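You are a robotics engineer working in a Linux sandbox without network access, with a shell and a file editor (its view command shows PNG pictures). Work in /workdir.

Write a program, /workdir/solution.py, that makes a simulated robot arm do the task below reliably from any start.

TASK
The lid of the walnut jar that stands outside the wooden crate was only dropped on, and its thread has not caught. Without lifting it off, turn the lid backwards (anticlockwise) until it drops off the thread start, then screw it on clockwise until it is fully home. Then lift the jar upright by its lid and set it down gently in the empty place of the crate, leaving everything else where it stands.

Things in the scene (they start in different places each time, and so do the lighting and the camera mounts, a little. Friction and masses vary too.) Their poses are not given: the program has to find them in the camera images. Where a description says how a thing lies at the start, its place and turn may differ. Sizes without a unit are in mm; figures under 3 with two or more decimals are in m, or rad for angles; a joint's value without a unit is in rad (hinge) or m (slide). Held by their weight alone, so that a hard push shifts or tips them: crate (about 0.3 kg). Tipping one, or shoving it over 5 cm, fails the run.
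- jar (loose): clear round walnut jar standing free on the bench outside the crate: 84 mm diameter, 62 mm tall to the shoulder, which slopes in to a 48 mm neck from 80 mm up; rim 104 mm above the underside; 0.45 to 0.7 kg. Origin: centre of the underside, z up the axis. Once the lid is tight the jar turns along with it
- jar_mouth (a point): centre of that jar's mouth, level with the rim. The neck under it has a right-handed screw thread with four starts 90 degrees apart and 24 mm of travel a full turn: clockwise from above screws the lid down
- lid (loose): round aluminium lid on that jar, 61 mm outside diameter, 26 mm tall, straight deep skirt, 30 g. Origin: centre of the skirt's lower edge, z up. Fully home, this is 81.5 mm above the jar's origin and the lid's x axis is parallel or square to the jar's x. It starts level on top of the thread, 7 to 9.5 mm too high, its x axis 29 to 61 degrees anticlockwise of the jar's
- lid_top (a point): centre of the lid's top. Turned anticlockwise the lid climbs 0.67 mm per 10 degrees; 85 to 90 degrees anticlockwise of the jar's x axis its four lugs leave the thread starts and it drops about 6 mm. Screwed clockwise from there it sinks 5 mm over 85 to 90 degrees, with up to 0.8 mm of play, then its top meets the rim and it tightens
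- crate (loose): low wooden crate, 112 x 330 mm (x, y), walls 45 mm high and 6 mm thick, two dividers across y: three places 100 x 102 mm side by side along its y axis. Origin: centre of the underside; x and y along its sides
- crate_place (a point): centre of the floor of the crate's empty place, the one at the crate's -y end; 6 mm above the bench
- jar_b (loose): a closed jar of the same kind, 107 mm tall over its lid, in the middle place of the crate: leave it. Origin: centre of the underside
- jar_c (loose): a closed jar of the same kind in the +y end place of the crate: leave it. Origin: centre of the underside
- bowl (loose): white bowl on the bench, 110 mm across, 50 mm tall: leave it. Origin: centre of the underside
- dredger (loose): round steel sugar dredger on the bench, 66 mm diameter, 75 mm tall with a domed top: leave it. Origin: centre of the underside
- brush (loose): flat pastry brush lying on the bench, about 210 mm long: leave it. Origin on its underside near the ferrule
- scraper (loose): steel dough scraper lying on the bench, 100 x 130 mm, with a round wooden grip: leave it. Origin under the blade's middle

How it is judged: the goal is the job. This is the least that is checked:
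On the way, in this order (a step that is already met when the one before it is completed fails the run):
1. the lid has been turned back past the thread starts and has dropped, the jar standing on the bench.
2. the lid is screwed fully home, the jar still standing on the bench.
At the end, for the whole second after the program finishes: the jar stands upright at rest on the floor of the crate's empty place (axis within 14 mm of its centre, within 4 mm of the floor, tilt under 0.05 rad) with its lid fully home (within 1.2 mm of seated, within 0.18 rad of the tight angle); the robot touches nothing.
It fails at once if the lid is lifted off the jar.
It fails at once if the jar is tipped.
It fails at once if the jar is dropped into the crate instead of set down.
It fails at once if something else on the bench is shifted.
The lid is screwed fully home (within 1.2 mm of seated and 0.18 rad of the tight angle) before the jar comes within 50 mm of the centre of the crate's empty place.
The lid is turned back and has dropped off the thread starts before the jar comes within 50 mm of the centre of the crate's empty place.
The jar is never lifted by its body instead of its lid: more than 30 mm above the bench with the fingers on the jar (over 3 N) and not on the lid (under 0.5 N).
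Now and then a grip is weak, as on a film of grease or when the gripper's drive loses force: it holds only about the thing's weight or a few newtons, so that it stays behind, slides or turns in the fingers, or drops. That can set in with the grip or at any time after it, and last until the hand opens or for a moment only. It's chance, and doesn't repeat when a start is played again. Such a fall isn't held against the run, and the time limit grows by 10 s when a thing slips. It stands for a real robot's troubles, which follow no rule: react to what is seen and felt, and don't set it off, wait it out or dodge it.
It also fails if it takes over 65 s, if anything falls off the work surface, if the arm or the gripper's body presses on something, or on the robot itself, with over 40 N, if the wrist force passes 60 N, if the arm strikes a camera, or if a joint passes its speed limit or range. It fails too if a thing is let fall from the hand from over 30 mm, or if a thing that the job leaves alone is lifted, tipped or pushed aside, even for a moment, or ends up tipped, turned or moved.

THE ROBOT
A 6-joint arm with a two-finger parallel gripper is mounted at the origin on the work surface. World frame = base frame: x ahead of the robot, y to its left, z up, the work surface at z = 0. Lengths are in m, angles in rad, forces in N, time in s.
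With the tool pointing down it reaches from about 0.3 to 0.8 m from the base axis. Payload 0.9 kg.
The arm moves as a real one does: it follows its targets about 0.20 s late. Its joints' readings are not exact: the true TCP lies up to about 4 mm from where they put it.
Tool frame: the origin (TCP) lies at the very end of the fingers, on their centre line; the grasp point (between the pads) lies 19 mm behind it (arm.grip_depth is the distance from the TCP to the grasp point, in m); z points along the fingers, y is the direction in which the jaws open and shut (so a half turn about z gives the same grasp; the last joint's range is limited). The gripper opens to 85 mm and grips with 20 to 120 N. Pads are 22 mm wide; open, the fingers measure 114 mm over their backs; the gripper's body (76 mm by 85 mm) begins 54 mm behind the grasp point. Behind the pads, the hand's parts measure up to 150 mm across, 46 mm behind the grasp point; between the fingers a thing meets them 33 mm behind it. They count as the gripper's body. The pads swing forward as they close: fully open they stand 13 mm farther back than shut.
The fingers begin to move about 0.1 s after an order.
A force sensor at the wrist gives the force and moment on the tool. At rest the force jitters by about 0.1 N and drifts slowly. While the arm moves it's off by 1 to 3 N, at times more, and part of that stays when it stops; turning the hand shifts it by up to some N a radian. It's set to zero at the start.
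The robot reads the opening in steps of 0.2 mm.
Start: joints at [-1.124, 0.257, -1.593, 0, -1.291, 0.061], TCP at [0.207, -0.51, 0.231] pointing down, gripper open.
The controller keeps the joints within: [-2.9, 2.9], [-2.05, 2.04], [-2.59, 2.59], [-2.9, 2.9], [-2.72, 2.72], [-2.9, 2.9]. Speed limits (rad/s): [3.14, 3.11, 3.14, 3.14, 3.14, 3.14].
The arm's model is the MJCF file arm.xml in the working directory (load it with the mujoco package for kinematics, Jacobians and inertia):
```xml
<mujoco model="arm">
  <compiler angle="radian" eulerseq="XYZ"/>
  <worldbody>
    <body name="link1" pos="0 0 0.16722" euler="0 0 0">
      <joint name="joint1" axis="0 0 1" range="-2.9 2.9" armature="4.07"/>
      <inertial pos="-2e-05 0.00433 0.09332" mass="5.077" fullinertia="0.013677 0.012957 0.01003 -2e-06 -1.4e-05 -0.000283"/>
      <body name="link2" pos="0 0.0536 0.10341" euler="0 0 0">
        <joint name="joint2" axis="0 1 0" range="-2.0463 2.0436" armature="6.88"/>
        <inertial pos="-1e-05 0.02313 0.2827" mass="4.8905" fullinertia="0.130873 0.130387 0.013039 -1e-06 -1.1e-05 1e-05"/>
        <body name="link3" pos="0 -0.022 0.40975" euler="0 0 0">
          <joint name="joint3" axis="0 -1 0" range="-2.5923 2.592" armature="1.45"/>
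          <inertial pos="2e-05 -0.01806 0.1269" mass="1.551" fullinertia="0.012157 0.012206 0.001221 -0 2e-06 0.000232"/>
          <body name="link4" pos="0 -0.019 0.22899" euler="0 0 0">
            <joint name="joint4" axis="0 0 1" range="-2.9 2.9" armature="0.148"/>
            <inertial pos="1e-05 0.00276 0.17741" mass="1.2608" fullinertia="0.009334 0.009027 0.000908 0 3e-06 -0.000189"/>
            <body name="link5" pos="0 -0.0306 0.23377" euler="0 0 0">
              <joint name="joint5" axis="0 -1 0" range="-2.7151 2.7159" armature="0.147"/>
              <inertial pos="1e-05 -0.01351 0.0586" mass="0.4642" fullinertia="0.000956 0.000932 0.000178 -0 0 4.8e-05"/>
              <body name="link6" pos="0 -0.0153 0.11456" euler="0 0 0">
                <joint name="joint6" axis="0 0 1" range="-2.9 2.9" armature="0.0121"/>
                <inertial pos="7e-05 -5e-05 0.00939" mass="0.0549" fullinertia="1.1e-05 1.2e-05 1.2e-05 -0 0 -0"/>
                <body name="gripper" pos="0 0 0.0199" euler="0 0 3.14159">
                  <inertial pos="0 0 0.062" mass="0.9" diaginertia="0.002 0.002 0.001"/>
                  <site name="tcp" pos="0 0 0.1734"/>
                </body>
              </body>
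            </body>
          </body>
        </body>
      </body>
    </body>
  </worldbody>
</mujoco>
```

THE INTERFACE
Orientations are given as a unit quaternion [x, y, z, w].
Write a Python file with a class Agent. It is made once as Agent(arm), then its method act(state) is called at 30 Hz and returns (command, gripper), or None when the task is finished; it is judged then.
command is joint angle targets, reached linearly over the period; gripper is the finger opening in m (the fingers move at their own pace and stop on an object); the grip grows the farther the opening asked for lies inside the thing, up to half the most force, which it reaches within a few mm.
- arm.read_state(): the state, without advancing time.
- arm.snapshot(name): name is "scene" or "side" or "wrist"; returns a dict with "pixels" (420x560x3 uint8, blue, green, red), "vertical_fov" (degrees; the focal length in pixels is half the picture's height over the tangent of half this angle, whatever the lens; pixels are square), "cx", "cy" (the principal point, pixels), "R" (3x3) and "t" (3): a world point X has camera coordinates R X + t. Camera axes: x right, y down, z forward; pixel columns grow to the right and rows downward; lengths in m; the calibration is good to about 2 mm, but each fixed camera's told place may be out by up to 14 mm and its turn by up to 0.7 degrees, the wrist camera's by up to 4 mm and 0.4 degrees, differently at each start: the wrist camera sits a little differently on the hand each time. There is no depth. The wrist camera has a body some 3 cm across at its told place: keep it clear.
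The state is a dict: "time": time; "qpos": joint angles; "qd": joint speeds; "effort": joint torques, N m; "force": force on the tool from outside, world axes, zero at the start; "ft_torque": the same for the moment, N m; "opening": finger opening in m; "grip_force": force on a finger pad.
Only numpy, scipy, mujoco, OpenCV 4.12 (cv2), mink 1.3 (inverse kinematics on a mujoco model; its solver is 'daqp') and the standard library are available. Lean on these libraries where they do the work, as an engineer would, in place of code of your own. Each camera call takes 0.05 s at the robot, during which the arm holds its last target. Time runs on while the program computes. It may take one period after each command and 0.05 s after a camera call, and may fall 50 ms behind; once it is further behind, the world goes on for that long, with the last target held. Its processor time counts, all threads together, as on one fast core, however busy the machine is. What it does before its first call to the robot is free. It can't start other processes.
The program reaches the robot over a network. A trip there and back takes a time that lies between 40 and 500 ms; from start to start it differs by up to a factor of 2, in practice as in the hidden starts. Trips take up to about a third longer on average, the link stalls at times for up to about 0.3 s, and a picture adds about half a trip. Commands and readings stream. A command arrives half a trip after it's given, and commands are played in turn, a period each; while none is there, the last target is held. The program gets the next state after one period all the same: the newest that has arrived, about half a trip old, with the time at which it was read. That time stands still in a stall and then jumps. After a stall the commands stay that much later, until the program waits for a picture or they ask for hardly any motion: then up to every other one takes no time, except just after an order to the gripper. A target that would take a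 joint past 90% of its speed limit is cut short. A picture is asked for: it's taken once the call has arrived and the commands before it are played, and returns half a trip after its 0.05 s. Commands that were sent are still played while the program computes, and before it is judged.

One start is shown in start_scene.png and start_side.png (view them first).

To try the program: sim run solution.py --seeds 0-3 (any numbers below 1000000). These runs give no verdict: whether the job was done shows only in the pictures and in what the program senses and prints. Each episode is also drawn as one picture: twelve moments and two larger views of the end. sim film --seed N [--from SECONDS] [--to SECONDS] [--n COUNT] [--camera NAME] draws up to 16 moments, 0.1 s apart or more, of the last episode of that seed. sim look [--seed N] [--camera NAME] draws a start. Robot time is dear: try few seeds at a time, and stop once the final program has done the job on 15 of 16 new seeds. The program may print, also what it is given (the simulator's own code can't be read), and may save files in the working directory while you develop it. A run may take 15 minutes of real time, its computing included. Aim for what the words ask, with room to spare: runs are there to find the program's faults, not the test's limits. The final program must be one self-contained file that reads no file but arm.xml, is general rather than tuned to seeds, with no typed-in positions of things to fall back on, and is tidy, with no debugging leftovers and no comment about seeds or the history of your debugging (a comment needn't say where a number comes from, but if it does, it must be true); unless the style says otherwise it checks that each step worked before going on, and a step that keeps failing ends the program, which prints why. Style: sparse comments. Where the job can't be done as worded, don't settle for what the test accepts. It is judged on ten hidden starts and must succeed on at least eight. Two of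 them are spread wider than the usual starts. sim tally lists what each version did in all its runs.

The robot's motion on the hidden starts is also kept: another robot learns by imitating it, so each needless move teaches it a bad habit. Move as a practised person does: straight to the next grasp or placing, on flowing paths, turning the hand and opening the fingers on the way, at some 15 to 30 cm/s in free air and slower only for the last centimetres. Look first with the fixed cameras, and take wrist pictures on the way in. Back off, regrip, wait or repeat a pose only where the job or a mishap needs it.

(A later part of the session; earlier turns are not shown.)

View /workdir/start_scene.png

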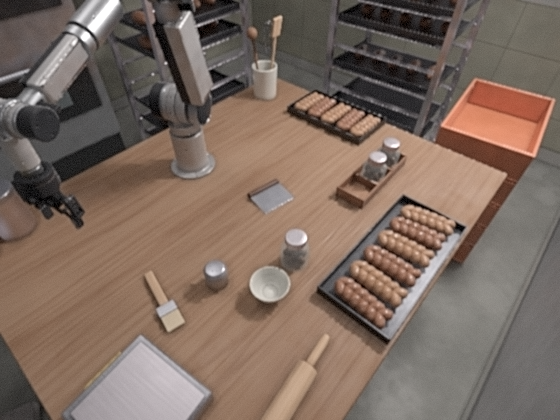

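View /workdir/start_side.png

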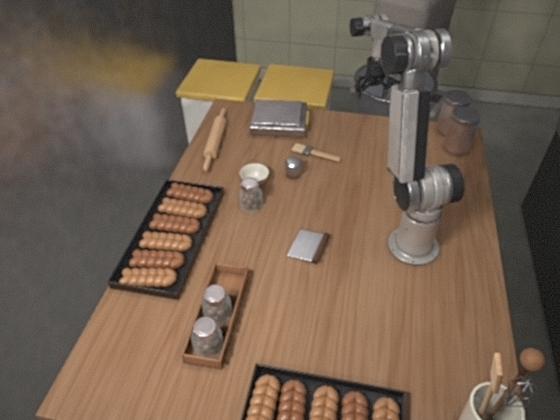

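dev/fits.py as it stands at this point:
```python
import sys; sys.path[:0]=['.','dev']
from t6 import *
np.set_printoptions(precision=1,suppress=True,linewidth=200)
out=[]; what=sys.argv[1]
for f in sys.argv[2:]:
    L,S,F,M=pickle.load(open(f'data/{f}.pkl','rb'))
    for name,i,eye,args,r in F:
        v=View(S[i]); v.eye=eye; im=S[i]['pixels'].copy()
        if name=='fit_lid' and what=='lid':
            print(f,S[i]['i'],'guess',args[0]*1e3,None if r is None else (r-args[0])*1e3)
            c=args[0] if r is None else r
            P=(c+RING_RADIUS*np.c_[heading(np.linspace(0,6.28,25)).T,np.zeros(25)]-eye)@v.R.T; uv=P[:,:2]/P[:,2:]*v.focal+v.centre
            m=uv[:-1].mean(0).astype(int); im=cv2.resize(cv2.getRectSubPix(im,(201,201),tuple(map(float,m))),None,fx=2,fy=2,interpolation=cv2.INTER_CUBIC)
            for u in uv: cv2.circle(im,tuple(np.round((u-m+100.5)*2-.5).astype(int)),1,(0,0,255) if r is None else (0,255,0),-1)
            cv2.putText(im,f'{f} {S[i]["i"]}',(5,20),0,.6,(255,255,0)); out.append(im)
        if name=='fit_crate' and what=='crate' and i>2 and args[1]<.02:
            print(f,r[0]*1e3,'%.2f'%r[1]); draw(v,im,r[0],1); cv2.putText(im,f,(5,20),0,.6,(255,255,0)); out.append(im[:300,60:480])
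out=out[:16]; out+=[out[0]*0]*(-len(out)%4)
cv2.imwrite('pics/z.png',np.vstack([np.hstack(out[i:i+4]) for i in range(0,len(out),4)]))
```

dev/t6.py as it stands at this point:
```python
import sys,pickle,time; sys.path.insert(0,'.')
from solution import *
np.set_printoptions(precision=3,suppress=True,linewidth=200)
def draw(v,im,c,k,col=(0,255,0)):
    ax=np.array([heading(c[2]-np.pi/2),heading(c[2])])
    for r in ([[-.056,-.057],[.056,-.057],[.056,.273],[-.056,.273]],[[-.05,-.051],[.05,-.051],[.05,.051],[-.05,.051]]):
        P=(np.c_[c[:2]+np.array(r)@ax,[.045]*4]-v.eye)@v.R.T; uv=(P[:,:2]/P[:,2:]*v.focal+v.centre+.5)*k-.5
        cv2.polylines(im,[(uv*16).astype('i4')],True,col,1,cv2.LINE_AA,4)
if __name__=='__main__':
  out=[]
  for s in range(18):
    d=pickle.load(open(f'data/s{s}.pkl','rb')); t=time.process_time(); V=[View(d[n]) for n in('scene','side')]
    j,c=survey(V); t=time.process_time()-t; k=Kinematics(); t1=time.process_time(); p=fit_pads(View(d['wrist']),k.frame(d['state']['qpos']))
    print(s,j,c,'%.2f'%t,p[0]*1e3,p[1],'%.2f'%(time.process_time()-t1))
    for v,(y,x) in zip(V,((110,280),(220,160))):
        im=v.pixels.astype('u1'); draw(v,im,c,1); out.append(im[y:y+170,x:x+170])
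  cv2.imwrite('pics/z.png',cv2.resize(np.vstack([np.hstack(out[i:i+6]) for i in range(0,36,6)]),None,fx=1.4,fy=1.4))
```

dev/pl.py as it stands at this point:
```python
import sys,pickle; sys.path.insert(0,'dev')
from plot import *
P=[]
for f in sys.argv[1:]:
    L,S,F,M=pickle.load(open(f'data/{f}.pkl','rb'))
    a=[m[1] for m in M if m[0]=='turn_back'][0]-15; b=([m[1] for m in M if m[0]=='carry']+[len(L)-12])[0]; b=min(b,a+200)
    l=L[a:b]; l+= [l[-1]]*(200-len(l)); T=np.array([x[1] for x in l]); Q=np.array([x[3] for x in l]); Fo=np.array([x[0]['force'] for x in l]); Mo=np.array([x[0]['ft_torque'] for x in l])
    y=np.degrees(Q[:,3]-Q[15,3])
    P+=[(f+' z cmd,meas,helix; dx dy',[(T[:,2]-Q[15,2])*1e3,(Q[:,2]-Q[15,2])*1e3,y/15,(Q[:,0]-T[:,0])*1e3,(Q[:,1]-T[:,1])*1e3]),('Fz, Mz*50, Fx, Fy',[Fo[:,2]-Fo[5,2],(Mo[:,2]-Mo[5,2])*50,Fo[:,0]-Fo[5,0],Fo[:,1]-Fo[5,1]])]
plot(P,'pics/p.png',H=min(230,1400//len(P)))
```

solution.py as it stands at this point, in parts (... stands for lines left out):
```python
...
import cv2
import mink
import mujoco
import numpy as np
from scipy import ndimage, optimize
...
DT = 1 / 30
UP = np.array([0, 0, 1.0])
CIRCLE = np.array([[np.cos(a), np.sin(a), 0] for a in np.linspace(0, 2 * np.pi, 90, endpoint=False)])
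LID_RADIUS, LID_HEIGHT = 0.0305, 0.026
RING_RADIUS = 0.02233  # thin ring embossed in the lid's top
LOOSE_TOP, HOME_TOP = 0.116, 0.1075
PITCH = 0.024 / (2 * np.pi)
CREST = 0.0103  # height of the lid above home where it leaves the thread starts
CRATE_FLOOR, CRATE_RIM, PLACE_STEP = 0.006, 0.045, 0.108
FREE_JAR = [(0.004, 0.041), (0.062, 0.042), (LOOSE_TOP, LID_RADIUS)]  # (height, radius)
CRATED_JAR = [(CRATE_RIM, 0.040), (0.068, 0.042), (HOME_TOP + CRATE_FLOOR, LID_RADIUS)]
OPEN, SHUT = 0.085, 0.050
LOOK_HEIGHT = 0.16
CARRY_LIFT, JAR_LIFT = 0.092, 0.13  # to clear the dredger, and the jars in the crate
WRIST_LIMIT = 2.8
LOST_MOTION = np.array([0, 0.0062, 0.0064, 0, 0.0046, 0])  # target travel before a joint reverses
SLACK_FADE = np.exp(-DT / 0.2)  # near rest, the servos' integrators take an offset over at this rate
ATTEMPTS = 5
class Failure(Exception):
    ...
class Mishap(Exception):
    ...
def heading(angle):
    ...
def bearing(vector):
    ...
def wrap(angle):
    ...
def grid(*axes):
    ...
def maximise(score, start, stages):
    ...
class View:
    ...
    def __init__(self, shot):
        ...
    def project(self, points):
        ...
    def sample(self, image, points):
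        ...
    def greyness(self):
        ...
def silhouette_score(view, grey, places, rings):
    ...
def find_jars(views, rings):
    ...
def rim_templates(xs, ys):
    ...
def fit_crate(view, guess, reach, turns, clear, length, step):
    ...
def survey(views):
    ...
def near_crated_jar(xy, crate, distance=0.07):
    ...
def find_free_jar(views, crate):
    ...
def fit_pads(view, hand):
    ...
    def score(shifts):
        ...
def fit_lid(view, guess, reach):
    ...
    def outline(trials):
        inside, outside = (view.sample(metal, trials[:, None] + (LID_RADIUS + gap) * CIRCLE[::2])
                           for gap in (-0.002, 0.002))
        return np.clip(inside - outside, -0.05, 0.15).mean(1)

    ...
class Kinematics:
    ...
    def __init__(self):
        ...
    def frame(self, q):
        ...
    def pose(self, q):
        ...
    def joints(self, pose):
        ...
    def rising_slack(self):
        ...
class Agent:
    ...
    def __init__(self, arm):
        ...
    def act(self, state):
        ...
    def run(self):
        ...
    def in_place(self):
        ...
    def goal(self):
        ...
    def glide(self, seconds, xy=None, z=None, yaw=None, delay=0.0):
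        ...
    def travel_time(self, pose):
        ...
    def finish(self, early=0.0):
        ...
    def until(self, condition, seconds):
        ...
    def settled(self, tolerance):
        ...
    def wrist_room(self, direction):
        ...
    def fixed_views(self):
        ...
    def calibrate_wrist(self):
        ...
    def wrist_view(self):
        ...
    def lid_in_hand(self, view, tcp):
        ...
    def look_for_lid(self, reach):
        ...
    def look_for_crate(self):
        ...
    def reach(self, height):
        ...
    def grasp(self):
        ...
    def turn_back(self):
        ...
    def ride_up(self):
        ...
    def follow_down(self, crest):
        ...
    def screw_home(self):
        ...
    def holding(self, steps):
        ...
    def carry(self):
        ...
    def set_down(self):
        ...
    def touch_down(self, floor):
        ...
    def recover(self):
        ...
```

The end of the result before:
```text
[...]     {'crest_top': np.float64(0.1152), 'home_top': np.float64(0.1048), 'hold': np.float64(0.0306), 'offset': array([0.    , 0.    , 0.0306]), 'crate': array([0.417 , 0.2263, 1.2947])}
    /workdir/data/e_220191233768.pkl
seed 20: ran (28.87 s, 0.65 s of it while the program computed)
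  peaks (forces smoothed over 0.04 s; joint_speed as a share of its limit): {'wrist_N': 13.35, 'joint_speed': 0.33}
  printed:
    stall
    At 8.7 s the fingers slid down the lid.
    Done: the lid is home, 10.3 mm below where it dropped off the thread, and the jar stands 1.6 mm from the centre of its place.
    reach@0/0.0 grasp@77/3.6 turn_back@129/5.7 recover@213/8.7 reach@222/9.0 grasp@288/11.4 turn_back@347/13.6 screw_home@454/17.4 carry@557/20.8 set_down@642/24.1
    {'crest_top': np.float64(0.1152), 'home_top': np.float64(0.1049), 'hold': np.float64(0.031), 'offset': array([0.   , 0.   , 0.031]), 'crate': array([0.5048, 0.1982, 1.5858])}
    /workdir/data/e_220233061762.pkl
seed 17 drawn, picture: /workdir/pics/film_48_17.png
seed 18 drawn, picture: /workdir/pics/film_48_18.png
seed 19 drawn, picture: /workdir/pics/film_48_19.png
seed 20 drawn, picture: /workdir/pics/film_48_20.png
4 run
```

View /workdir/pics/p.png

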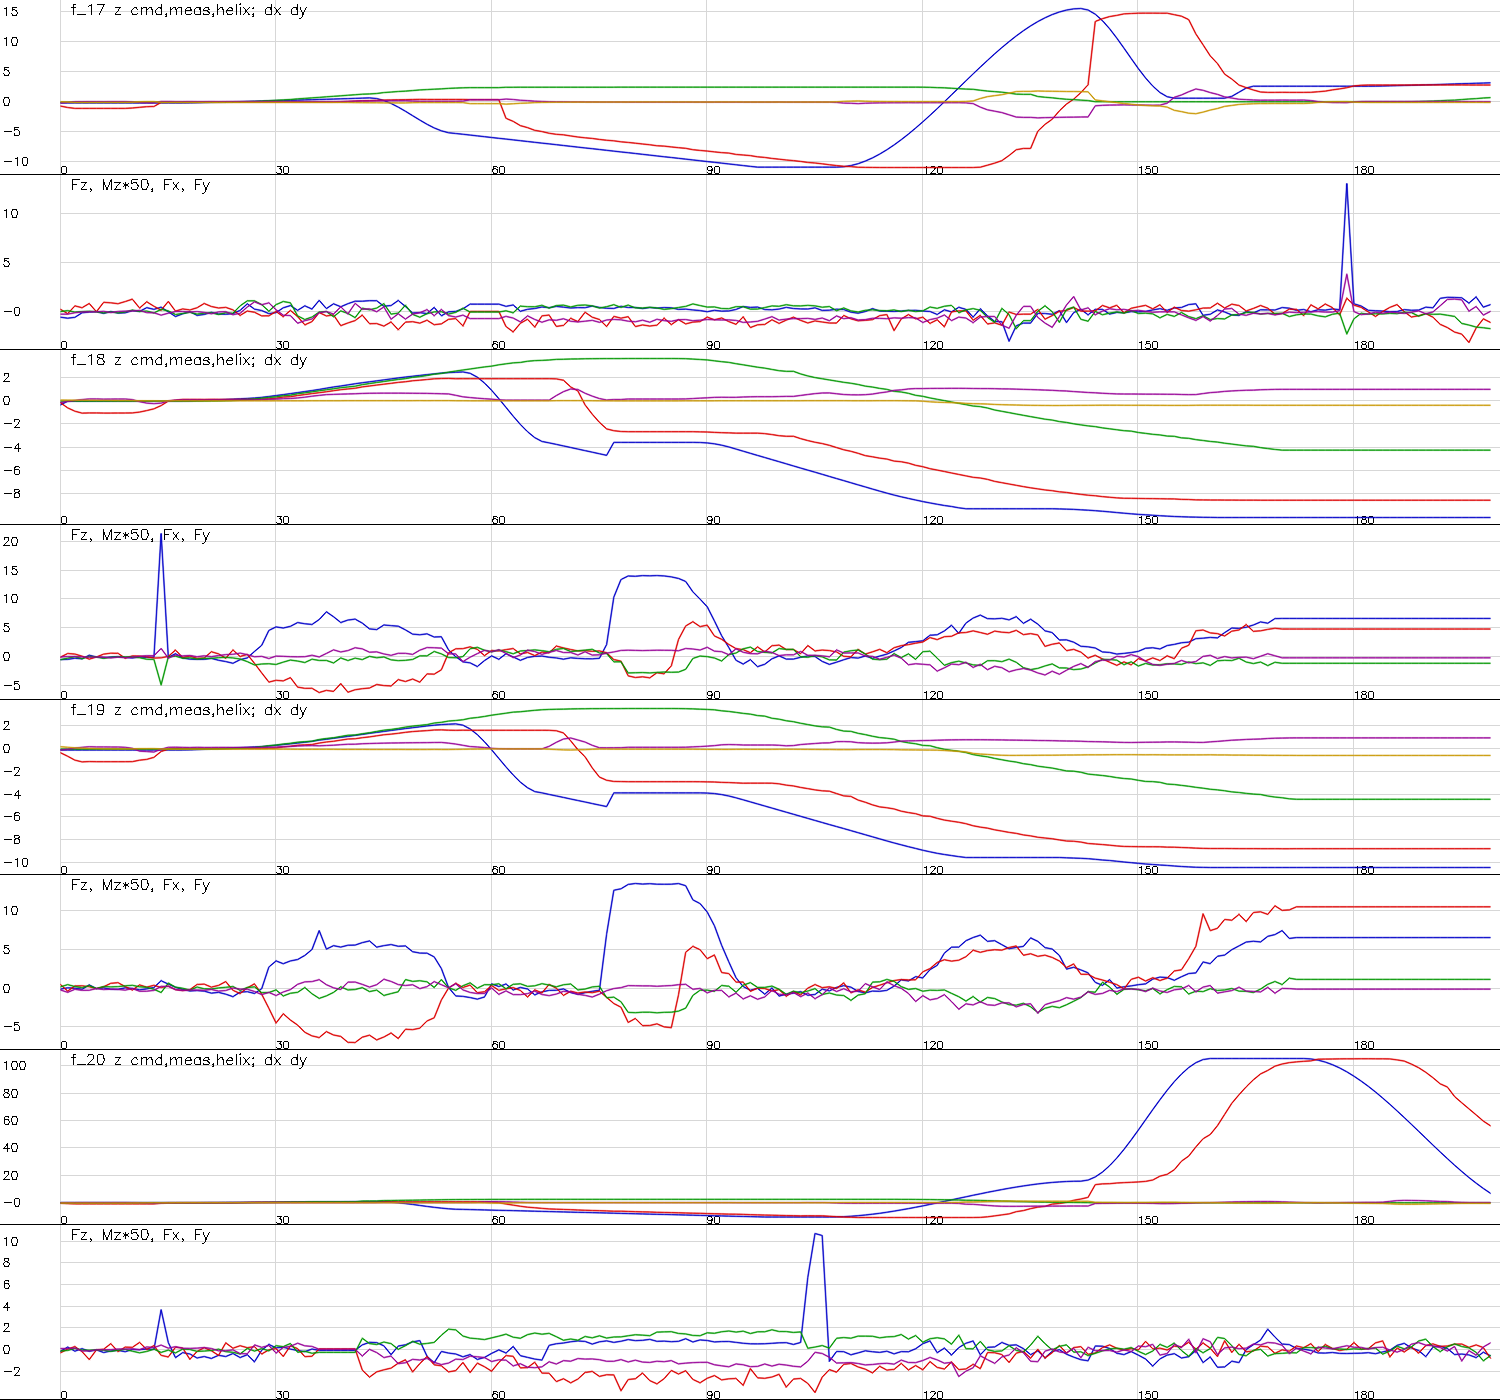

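```bash
cd /workdir; python dev/fits.py lid f_20 f_17; sed -e "s/=='turn_back'\]\[0\]/=='turn_back'][-1]/" dev/pl.py > dev/pl3.py; python dev/pl3.py f_17 f_20 i_11
```

View /workdir/pics/z.png

View /workdir/pics/p.png

```text
f_20 77 guess [ 616. -311.  116.] [-12.2  13.7  -0.9]
f_20 257 guess [ 603.8 -297.3  115.1] None
f_20 288 guess [ 603.8 -297.3  115.1] [-0.4  0.6 -4.2]
f_20 453 guess [ 604.1 -297.6  110.8] [-0.4  0.7  1.1]
f_20 639 guess [501.2 158.1 198. ] [0.5 0.4 0.9]
f_20 738 guess [505.1 198.4 110.9] [0.2 1.3 1.1]
f_17 54 guess [ 364. -304.  116.] [-1.9 11.3 -2.6]
f_17 235 guess [ 362.1 -292.7  113.4] [0.3 0.8 2.8]
f_17 321 guess [ 362.6 -292.3  112.4] [0.1 0.2 0.1]
f_17 515 guess [521.4 128.3 199.9] [-1.1 -1.   0.1]
f_17 615 guess [540.3 184.4 111.6] [-0.7 -1.7 -0. ]
```

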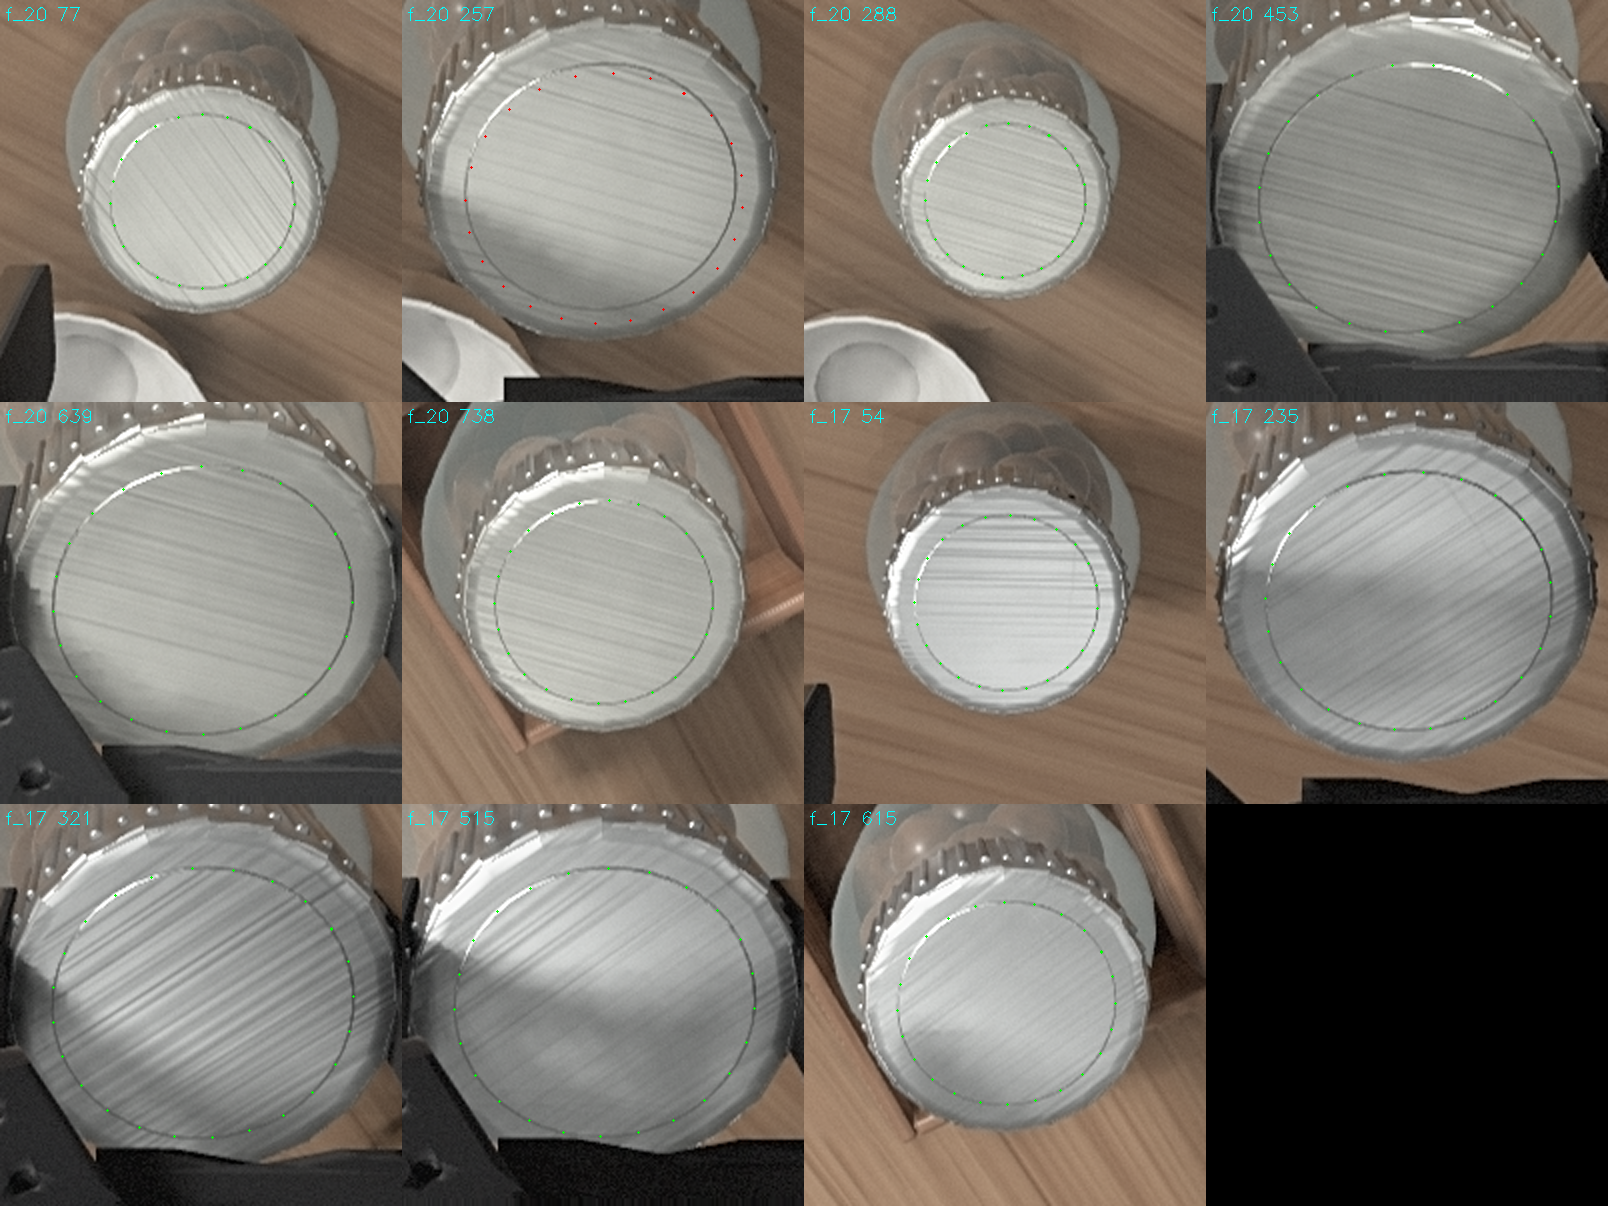

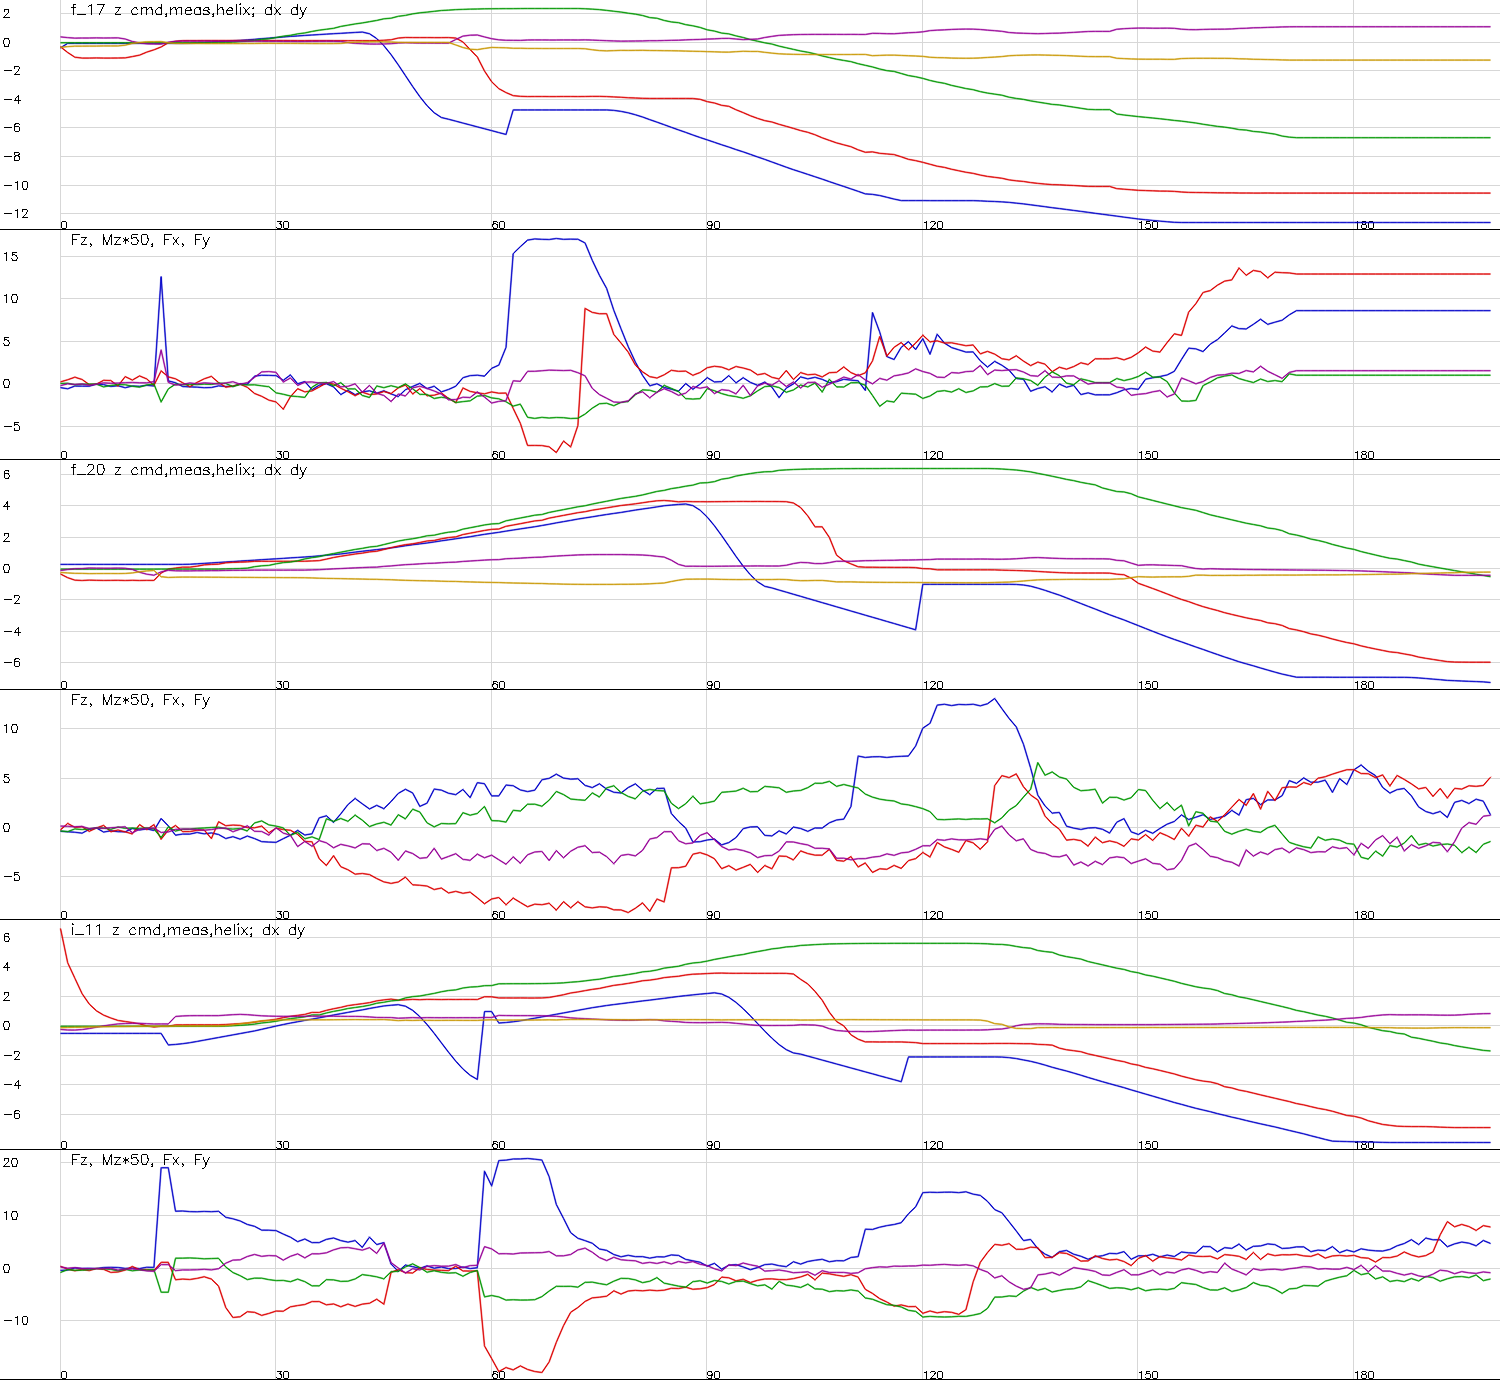

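```bash
cd /workdir; cat > dev/t11.py <<'E'
import sys,glob; sys.path[:0]=['.','dev']
from t6 import *
import solution as SS
L,S,F,M=pickle.load(open('data/f_20.pkl','rb'))
x=[x for x in F if x[0]=='fit_lid'][1]; v=View(S[x[1]]); v.eye=x[2]
om=SS.maximise
def mx(score,start,st):
    r=om(score,start,st); print('rough',(r[0]-start)*1e3,r[1],'at guess',score(np.array([start]))); return r
SS.maximise=mx
oml=cv2.minMaxLoc; vals=[]
def ml(a): r=oml(a); vals.append(round(r[1],2)); return r
cv2.minMaxLoc=ml
print(fit_lid(v,*x[3]),vals)
cv2.imwrite('pics/z.png',S[x[1]]['pixels'])
E
python dev/t11.py
```

```text
rough [14.4 14.4  0. ] 0.08829004 at guess [0.069]
None [0.15, 0.14, 0.12, 0.12, 0.11, 0.11, 0.11, 0.11, 0.11, 0.1, 0.11, 0.12, 0.11, 0.1, 0.11, 0.12, 0.12, 0.13, 0.13, 0.14, 0.13]
```

```bash
cd /workdir; cat > dev/t12.py <<'E'
import sys,glob; sys.path[:0]=['.','dev']
from t6 import *
R={}
for f in sorted(glob.glob('data/[cdf]_*.pkl')+glob.glob('data/[abi]_*.pkl')):
    L,S,F,M=pickle.load(open(f,'rb'))
    for name,i,eye,args,r in F:
        if name!='fit_lid' or args[1]<.01: continue
        v=View(S[i]); v.eye=eye; g=args[0].copy(); t=fit_lid(v,g,args[1])
        if t is None: t=fit_lid(v,g,.006)
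        if t is None: continue
        t=eye+(t-eye)*(g[2]-eye[2])/(t[2]-eye[2])
        log=np.log(v.smooth+10); a=np.linspace(-.05,.05,43); T=g+grid(a,a,[0]).reshape(-1,3); d=np.linalg.norm(T-t,axis=1)
        for nm,metal in(('b-.5r',log[...,0]-.5*log[...,2]),):
          for gi,go in((.002,.002),(.003,.003),(.004,.003),(.005,.004)):
            c=v.sample(metal,T[:,None]+(LID_RADIUS-gi)*CIRCLE[::2])-v.sample(metal,T[:,None]+(LID_RADIUS+go)*CIRCLE[::2])
            for lo,hi in((-.05,.15),(-.15,.15),(-.1,.25),(-.25,.25)):
                s=np.clip(c,lo,hi).mean(1); R.setdefault((nm,gi,go,lo,hi),[]).append((s[d<.005].max()-s[d>.0065].max())/hi)
for k,v in R.items(): print(k,len(v),np.round(np.sort(v)[:5],2),np.round(np.median(v),2))
E
python dev/t12.py
```

```text
Traceback (most recent call last):
  File "/workdir/dev/t12.py", line 17, in <module>
    s=np.clip(c,lo,hi).mean(1); R.setdefault((nm,gi,go,lo,hi),[]).append((s[d<.005].max()-s[d>.0065].max())/hi)
                                                                          ~~~~~~~~~~~~~^^
ValueError: zero-size array to reduction operation maximum which has no identity
```

```bash
cd /workdir; sed -i 's/        for nm,metal in/        if d.min()>.004: print("skip",f,i); continue\n        for nm,metal in/' dev/t12.py; python dev/t12.py
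```

```text
skip data/i_6.pkl 7
('b-.5r', 0.002, 0.002, -0.05, 0.15) 64 [-0.05 -0.02  0.05  0.07  0.08] 0.22
('b-.5r', 0.002, 0.002, -0.15, 0.15) 64 [-0.07 -0.02  0.04  0.07  0.08] 0.21
('b-.5r', 0.002, 0.002, -0.1, 0.25) 64 [-0.09  0.02  0.04  0.06  0.06] 0.19
('b-.5r', 0.002, 0.002, -0.25, 0.25) 64 [-0.1  -0.    0.05  0.06  0.06] 0.19
('b-.5r', 0.003, 0.003, -0.05, 0.15) 64 [0.03 0.05 0.07 0.16 0.17] 0.26
('b-.5r', 0.003, 0.003, -0.15, 0.15) 64 [-0.03  0.03  0.05  0.16  0.17] 0.26
('b-.5r', 0.003, 0.003, -0.1, 0.25) 64 [0.02 0.03 0.05 0.16 0.16] 0.25
('b-.5r', 0.003, 0.003, -0.25, 0.25) 64 [-0.    0.01  0.03  0.16  0.16] 0.25
('b-.5r', 0.004, 0.003, -0.05, 0.15) 64 [0.01 0.13 0.15 0.19 0.19] 0.28
('b-.5r', 0.004, 0.003, -0.15, 0.15) 64 [-0.03  0.14  0.16  0.19  0.19] 0.28
('b-.5r', 0.004, 0.003, -0.1, 0.25) 64 [0.07 0.08 0.19 0.23 0.24] 0.3
('b-.5r', 0.004, 0.003, -0.25, 0.25) 64 [0.05 0.07 0.19 0.23 0.24] 0.3
('b-.5r', 0.005, 0.004, -0.05, 0.15) 64 [0.01 0.04 0.06 0.08 0.08] 0.18
('b-.5r', 0.005, 0.004, -0.15, 0.15) 64 [-0.02  0.04  0.06  0.08  0.09] 0.19
('b-.5r', 0.005, 0.004, -0.1, 0.25) 64 [0.1  0.12 0.13 0.14 0.14] 0.23
('b-.5r', 0.005, 0.004, -0.25, 0.25) 64 [0.08 0.12 0.13 0.14 0.14] 0.23
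```

```bash
cd /workdir; sed -i 's/for gap in (-0.002, 0.002))/for gap in (-0.0045, 0.0035))/; s/np.clip(inside - outside, -0.05, 0.15)/np.clip(inside - outside, -0.1, 0.25)/' solution.py
cat > dev/t13.py <<'E'
import sys,glob; sys.path[:0]=['.','dev']
from t6 import *
n=0
for f in sorted(glob.glob('data/[abcdfi]_*.pkl')):
    L,S,F,M=pickle.load(open(f,'rb'))
    for name,i,eye,args,r in F:
        if name!='fit_lid': continue
        v=View(S[i]); v.eye=eye; t=fit_lid(v,args[0].copy(),args[1]); n+=1
        if t is None or (r is not None and f[5] in 'df' and np.linalg.norm(t-r)>.0007): print(f,S[i]['i'],args[1],t,r)
print(n)
E
python dev/t13.py; python -m pyflakes solution.py 2>/dev/null; awk 'length>120' solution.py; sed -n 1,50p solution.py; sed -n '/def grasp/,$p' solution.py
```

```text
data/i_10.pkl 399 0.08 None None
data/i_6.pkl 373 0.036 None None
data/i_6.pkl 423 0.04 None None
128
"""Turn a jar's loose lid back until it drops, screw it home, and stand the jar in the crate."""
import cv2
import mink
import mujoco
import numpy as np
from scipy import ndimage, optimize

cv2.setNumThreads(1)

DT = 1 / 30
UP = np.array([0, 0, 1.0])
CIRCLE = np.array([[np.cos(a), np.sin(a), 0] for a in np.linspace(0, 2 * np.pi, 90, endpoint=False)])

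LID_RADIUS, LID_HEIGHT = 0.0305, 0.026
RING_RADIUS = 0.02233  # thin ring embossed in the lid's top
LOOSE_TOP, HOME_TOP = 0.116, 0.1075
PITCH = 0.024 / (2 * np.pi)
CREST = 0.0103  # height of the lid above home where it leaves the thread starts
CRATE_FLOOR, CRATE_RIM, PLACE_STEP = 0.006, 0.045, 0.108
FREE_JAR = [(0.004, 0.041), (0.062, 0.042), (LOOSE_TOP, LID_RADIUS)]  # (height, radius)
CRATED_JAR = [(CRATE_RIM, 0.040), (0.068, 0.042), (HOME_TOP + CRATE_FLOOR, LID_RADIUS)]

OPEN, SHUT = 0.085, 0.050
LOOK_HEIGHT = 0.16
CARRY_LIFT, JAR_LIFT = 0.092, 0.13  # to clear the dredger, and the jars in the crate
WRIST_LIMIT = 2.8
LOST_MOTION = np.array([0, 0.0062, 0.0064, 0, 0.0046, 0])  # target travel before a joint reverses
SLACK_FADE = np.exp(-DT / 0.2)  # near rest, the servos' integrators take an offset over at this rate
ATTEMPTS = 5


class Failure(Exception):
    """The job cannot go on."""


class Mishap(Exception):
    """A step did not work, and a fresh grip may mend it."""


def heading(angle):
    return np.array([np.cos(angle), np.sin(angle)])


def bearing(vector):
    return np.arctan2(vector[1], vector[0])


def wrap(angle):
    return (angle + np.pi) % (2 * np.pi) - np.pi

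    def grasp(self):
        self.lifted = False
        if self.home_top is not None and abs(self.lid[2] - self.home_top) < 0.004:
            self.lid[2] = self.home_top
        z = self.lid[2] - LID_HEIGHT / 2 - self.arm.grip_depth - 0.001
        shift = np.linalg.norm(self.lid[:2] - self.goal()[:2])
        self.glide(0.35 + shift / 0.2, xy=self.lid[:2])
        self.glide(0.35 + abs(self.goal()[2] - z) / 0.15, z=z, delay=max(0, shift - 0.02) / 0.2)
        yield from self.finish()
        yield from self.until(lambda: self.settled(0.004), 1.0)
        if self.crest_top is None:
            self.slack = self.kinematics.rising_slack()
            self.glide(0.13, z=z + 0.002)
            yield from self.finish()
        self.opening = SHUT
        free = [self.state["force"][2]]
        for _ in range(45):
            if self.state["grip_force"] > 25:
                break
            if self.state["opening"] > 0.066:
                free.append(self.state["force"][2])
            yield
        if self.state["grip_force"] <= 25 or abs(self.state["opening"] - 2 * LID_RADIUS) > 0.004:
            raise Mishap("the fingers did not close firmly on the lid")
        self.force_zero = np.mean(free[-4:])
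        yield
        self.hold = self.lid[2] - self.pose[2]

    def turn_back(self):
        while self.wrist_room(1) > 0.4:
            crest = yield from self.ride_up()
            yield from self.follow_down(crest)
            if crest - self.pose[2] > 0.003:
                self.crest_top = crest + self.hold
                self.lid[2] = self.pose[2] + self.hold
                return
            self.slack = self.kinematics.rising_slack()
            self.target[2] = self.pose[2]
            yield from self.until(lambda: self.press < 5, 0.6)
        raise Mishap("the lid did not drop")

    def ride_up(self):
        """Turn anticlockwise, bearing lightly on the thread, until it no longer bears; return that height."""
        start = borne = self.pose
        rate, unloaded = 0.0, 0
        while unloaded < 3 and self.wrist_room(1) > 0.1:
            turned = self.pose[3] - start[3]
            rate = min(rate + 4 * DT, 0.7)
            relief = 0.0003 * np.clip(self.press - 6, -6, 5)
            self.target[2:] += np.array([max(PITCH * rate + relief, 0), rate]) * DT
            yield
            if self.press > 1.2:
                borne, unloaded = self.pose, 0
            elif turned > 0.3:
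                unloaded += 1
        return min(self.pose[2], borne[2] + PITCH * (self.pose[3] - borne[3]))

    def follow_down(self, crest):
        self.glide(0.1, yaw=self.target[3] + 0.025)
        self.glide(0.4, z=crest - 0.0055)
        self.slack = -self.kinematics.rising_slack()
        while self.press < 9:
            if self.target[2] < crest - 0.011:
                raise Mishap("the fingers slid down the lid")
            if not self.legs:
                self.target[2] -= 0.004 * DT
            yield
        self.legs = []
        self.target[2] = self.pose[2] - 0.001
        yield
        if abs(self.lid_in_hand(*self.wrist_view())[2] - self.hold) > 0.003:
            raise Mishap("the lid slid in the fingers")
        yield

    def screw_home(self):
        """Turn clockwise down the thread until the lid, pressed lightly, has stopped sinking for a while."""
        home = self.crest_top - CREST - self.hold if self.home_top is None else self.pose[2]
        rate, still = 0.0, self.pose
        while still[3] - self.pose[3] < 0.35:
            if self.wrist_room(-1) < 0.1 or self.pose[2] < home - 0.0015 - self.height_doubt:
                raise Mishap("the lid slipped while it was being screwed on")
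            running = self.target[2] > home - 0.0008
            rate += np.clip((0.9 if running else 0.6) - rate, -DT, 4 * DT)
            sink = PITCH * rate * running - 0.0005 * np.clip(self.press - 4, -4, 8)
            self.target[2:] -= np.array([max(sink, 0), rate]) * DT
            yield
            if still[2] - self.pose[2] > 0.0004 or self.press < 1.5:
                still = self.pose
        self.glide(0.15, yaw=self.target[3] - 0.04)
        self.lid[2] = self.pose[2] + self.hold
        if self.pose[2] > home + self.height_doubt:
            raise Mishap("the lid stopped short of home")
        self.home_top = self.lid[2]

    def holding(self, steps):
        """Run the steps while the jar stays in the fingers, keeping track of where it would fall."""
        while self.state["opening"] > 2 * LID_RADIUS - 0.005:
            self.lid[:2] = self.pose[:2]
            try:
                yield next(steps)
            except StopIteration as end:
                return end.value
        raise Mishap("the jar slipped out of the fingers")

    def carry(self):
        """Lift the jar and head for the crate, finding its empty place with the wrist camera on the way."""
        self.lifted = True
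        aim = self.crate[:2] - 0.03 * heading(self.crate[2])
        yaw = bearing(aim) + np.clip(wrap(self.crate[2] - 0.5 - bearing(aim)), -2.4, 2.4)
        over_jars = any(near_crated_jar(xy, self.crate, 0.1) for xy in np.linspace(self.target[:2], aim, 20))
        height = self.home_top - self.hold + (JAR_LIFT if over_jars else CARRY_LIFT)
        self.glide(0.8, z=height, delay=0.1)
        self.glide(self.travel_time(np.r_[aim, height, yaw]), aim, yaw=yaw, delay=0.6)
        yield from self.holding(self.finish(early=0.25))
        if (yield from self.holding(self.look_for_crate())):
            return
        self.glide(0.6, xy=self.crate[:2] - 0.07 * heading(self.crate[2]))
        yield from self.holding(self.until(lambda: self.settled(0.002), 1.5))
        if not (yield from self.holding(self.look_for_crate())):
            raise Failure("the wrist camera does not find the crate")

    def set_down(self):
        floor = self.home_top + CRATE_FLOOR - self.offset[2]
        place = self.crate[:2] - self.offset[:2]
        shift = np.linalg.norm(place - self.target[:2])
        self.glide(0.35 + shift / 0.2, xy=place)
        self.glide(0.9, z=floor + 0.014, delay=shift / 0.2)
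        self.glide(1.1, z=floor, delay=shift / 0.2 + 0.55)
        yield from self.holding(self.touch_down(floor))
        self.legs = []
        self.target[2] = self.pose[2]
        self.opening = OPEN
        yield from self.until(lambda: self.state["opening"] > 0.063, 1.0)
        self.glide(0.7, z=self.pose[2] + 0.06)
        yield from self.finish()
        self.lid[2] = self.home_top + CRATE_FLOOR
        if not self.look_for_lid(0.016):
            raise Mishap("the jar was not seen standing in its place")

    def touch_down(self, floor):
        """Go on down, the target never far ahead at the end, until the crate has taken the jar's weight."""
        for _ in range(round(6 / DT)):
            height = self.pose[2] - floor
            if height < 0.02 and self.press > (-1 if height < 0.003 else 4):
                return
            if not self.legs and self.pose[2] - self.target[2] < 0.0015:
                self.target[2] -= 0.006 * DT
            yield
        raise Failure("the jar does not come to rest on the crate's floor")

    def recover(self):
        """Let go, and find the lid again."""
        self.legs, self.slack, self.opening = [], np.zeros(6), OPEN
        self.height_doubt = 0.0035  # heights felt in two grips are linked only by the pictures
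        if not self.lifted:
            yield from self.until(lambda: self.state["opening"] > 0.066, 1.0)
            yield from self.reach(self.lid[2] - 0.015)
            return
        self.glide(0.4, z=max(self.target[2], LOOK_HEIGHT))
        yield from self.finish(early=0.1)
        yield from self.reach(LOOK_HEIGHT)
```

```bash
cd /workdir; sed -i 's/            elif turned > 0.3:/            elif turned > (0.5 if borne is start else 0.3):/' solution.py; sim run solution.py --seeds 100-107
```

```text
seed 100: ran (17.31 s, 0.42 s of it while the program computed)
  peaks (forces smoothed over 0.04 s; joint_speed as a share of its limit): {'wrist_N': 11.62, 'joint_speed': 0.28}
  printed:
    Done: the lid is home, 10.4 mm below where it dropped off the thread, and the jar stands 0.4 mm from the centre of its place.
seed 101: ran (19.85 s, 0.44 s of it while the program computed)
  peaks (forces smoothed over 0.04 s; joint_speed as a share of its limit): {'wrist_N': 10.03, 'joint_speed': 0.39}
  printed:
    Done: the lid is home, 10.5 mm below where it dropped off the thread, and the jar stands 0.9 mm from the centre of its place.
seed 102: ran (27.07 s, 0.24 s of it while the program computed)
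  peaks (forces smoothed over 0.04 s; joint_speed as a share of its limit): {'wrist_N': 25.77, 'joint_speed': 0.41}
  printed:
    At 8.8 s the fingers slid down the lid.
    Done: the lid is home, 10.4 mm below where it dropped off the thread, and the jar stands 0.6 mm from the centre of its place.
seed 103: ran (19.8 s, 0.41 s of it while the program computed)
  peaks (forces smoothed over 0.04 s; joint_speed as a share of its limit): {'wrist_N': 14.11, 'joint_speed': 0.34}
  printed:
    Done: the lid is home, 10.3 mm below where it dropped off the thread, and the jar stands 0.5 mm from the centre of its place.
seed 104: ran (26.52 s, 0.22 s of it while the program computed)
  peaks (forces smoothed over 0.04 s; joint_speed as a share of its limit): {'wrist_N': 24.81, 'joint_speed': 0.47}
  printed:
    At 9.8 s the lid did not drop.
    Done: the lid is home, 10.4 mm below where it dropped off the thread, and the jar stands 1.1 mm from the centre of its place.
seed 105: ran (19.07 s, 0.38 s of it while the program computed)
  peaks (forces smoothed over 0.04 s; joint_speed as a share of its limit): {'wrist_N': 11.11, 'joint_speed': 0.38}
  printed:
    Done: the lid is home, 10.4 mm below where it dropped off the thread, and the jar stands 0.7 mm from the centre of its place.
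seed 106: ran (18.41 s, 0.24 s of it while the program computed)
  peaks (forces smoothed over 0.04 s; joint_speed as a share of its limit): {'wrist_N': 11.62, 'joint_speed': 0.35}
  printed:
    Done: the lid is home, 10.4 mm below where it dropped off the thread, and the jar stands 0.4 mm from the centre of its place.
seed 107: ran (17.68 s, 0.23 s of it while the program computed)
  peaks (forces smoothed over 0.04 s; joint_speed as a share of its limit): {'wrist_N': 13.11, 'joint_speed': 0.29}
  printed:
    Done: the lid is home, 10.4 mm below where it dropped off the thread, and the jar stands 0.2 mm from the centre of its place.
seed 100 drawn, picture: /workdir/pics/film_56_100.png
seed 101 drawn, picture: /workdir/pics/film_56_101.png
seed 102 drawn, picture: /workdir/pics/film_56_102.png
seed 103 drawn, picture: /workdir/pics/film_56_103.png
seed 104 drawn, picture: /workdir/pics/film_56_104.png
seed 105 drawn, picture: /workdir/pics/film_56_105.png
seed 106 drawn, picture: /workdir/pics/film_56_106.png
seed 107 drawn, picture: /workdir/pics/film_56_107.png
8 run
```

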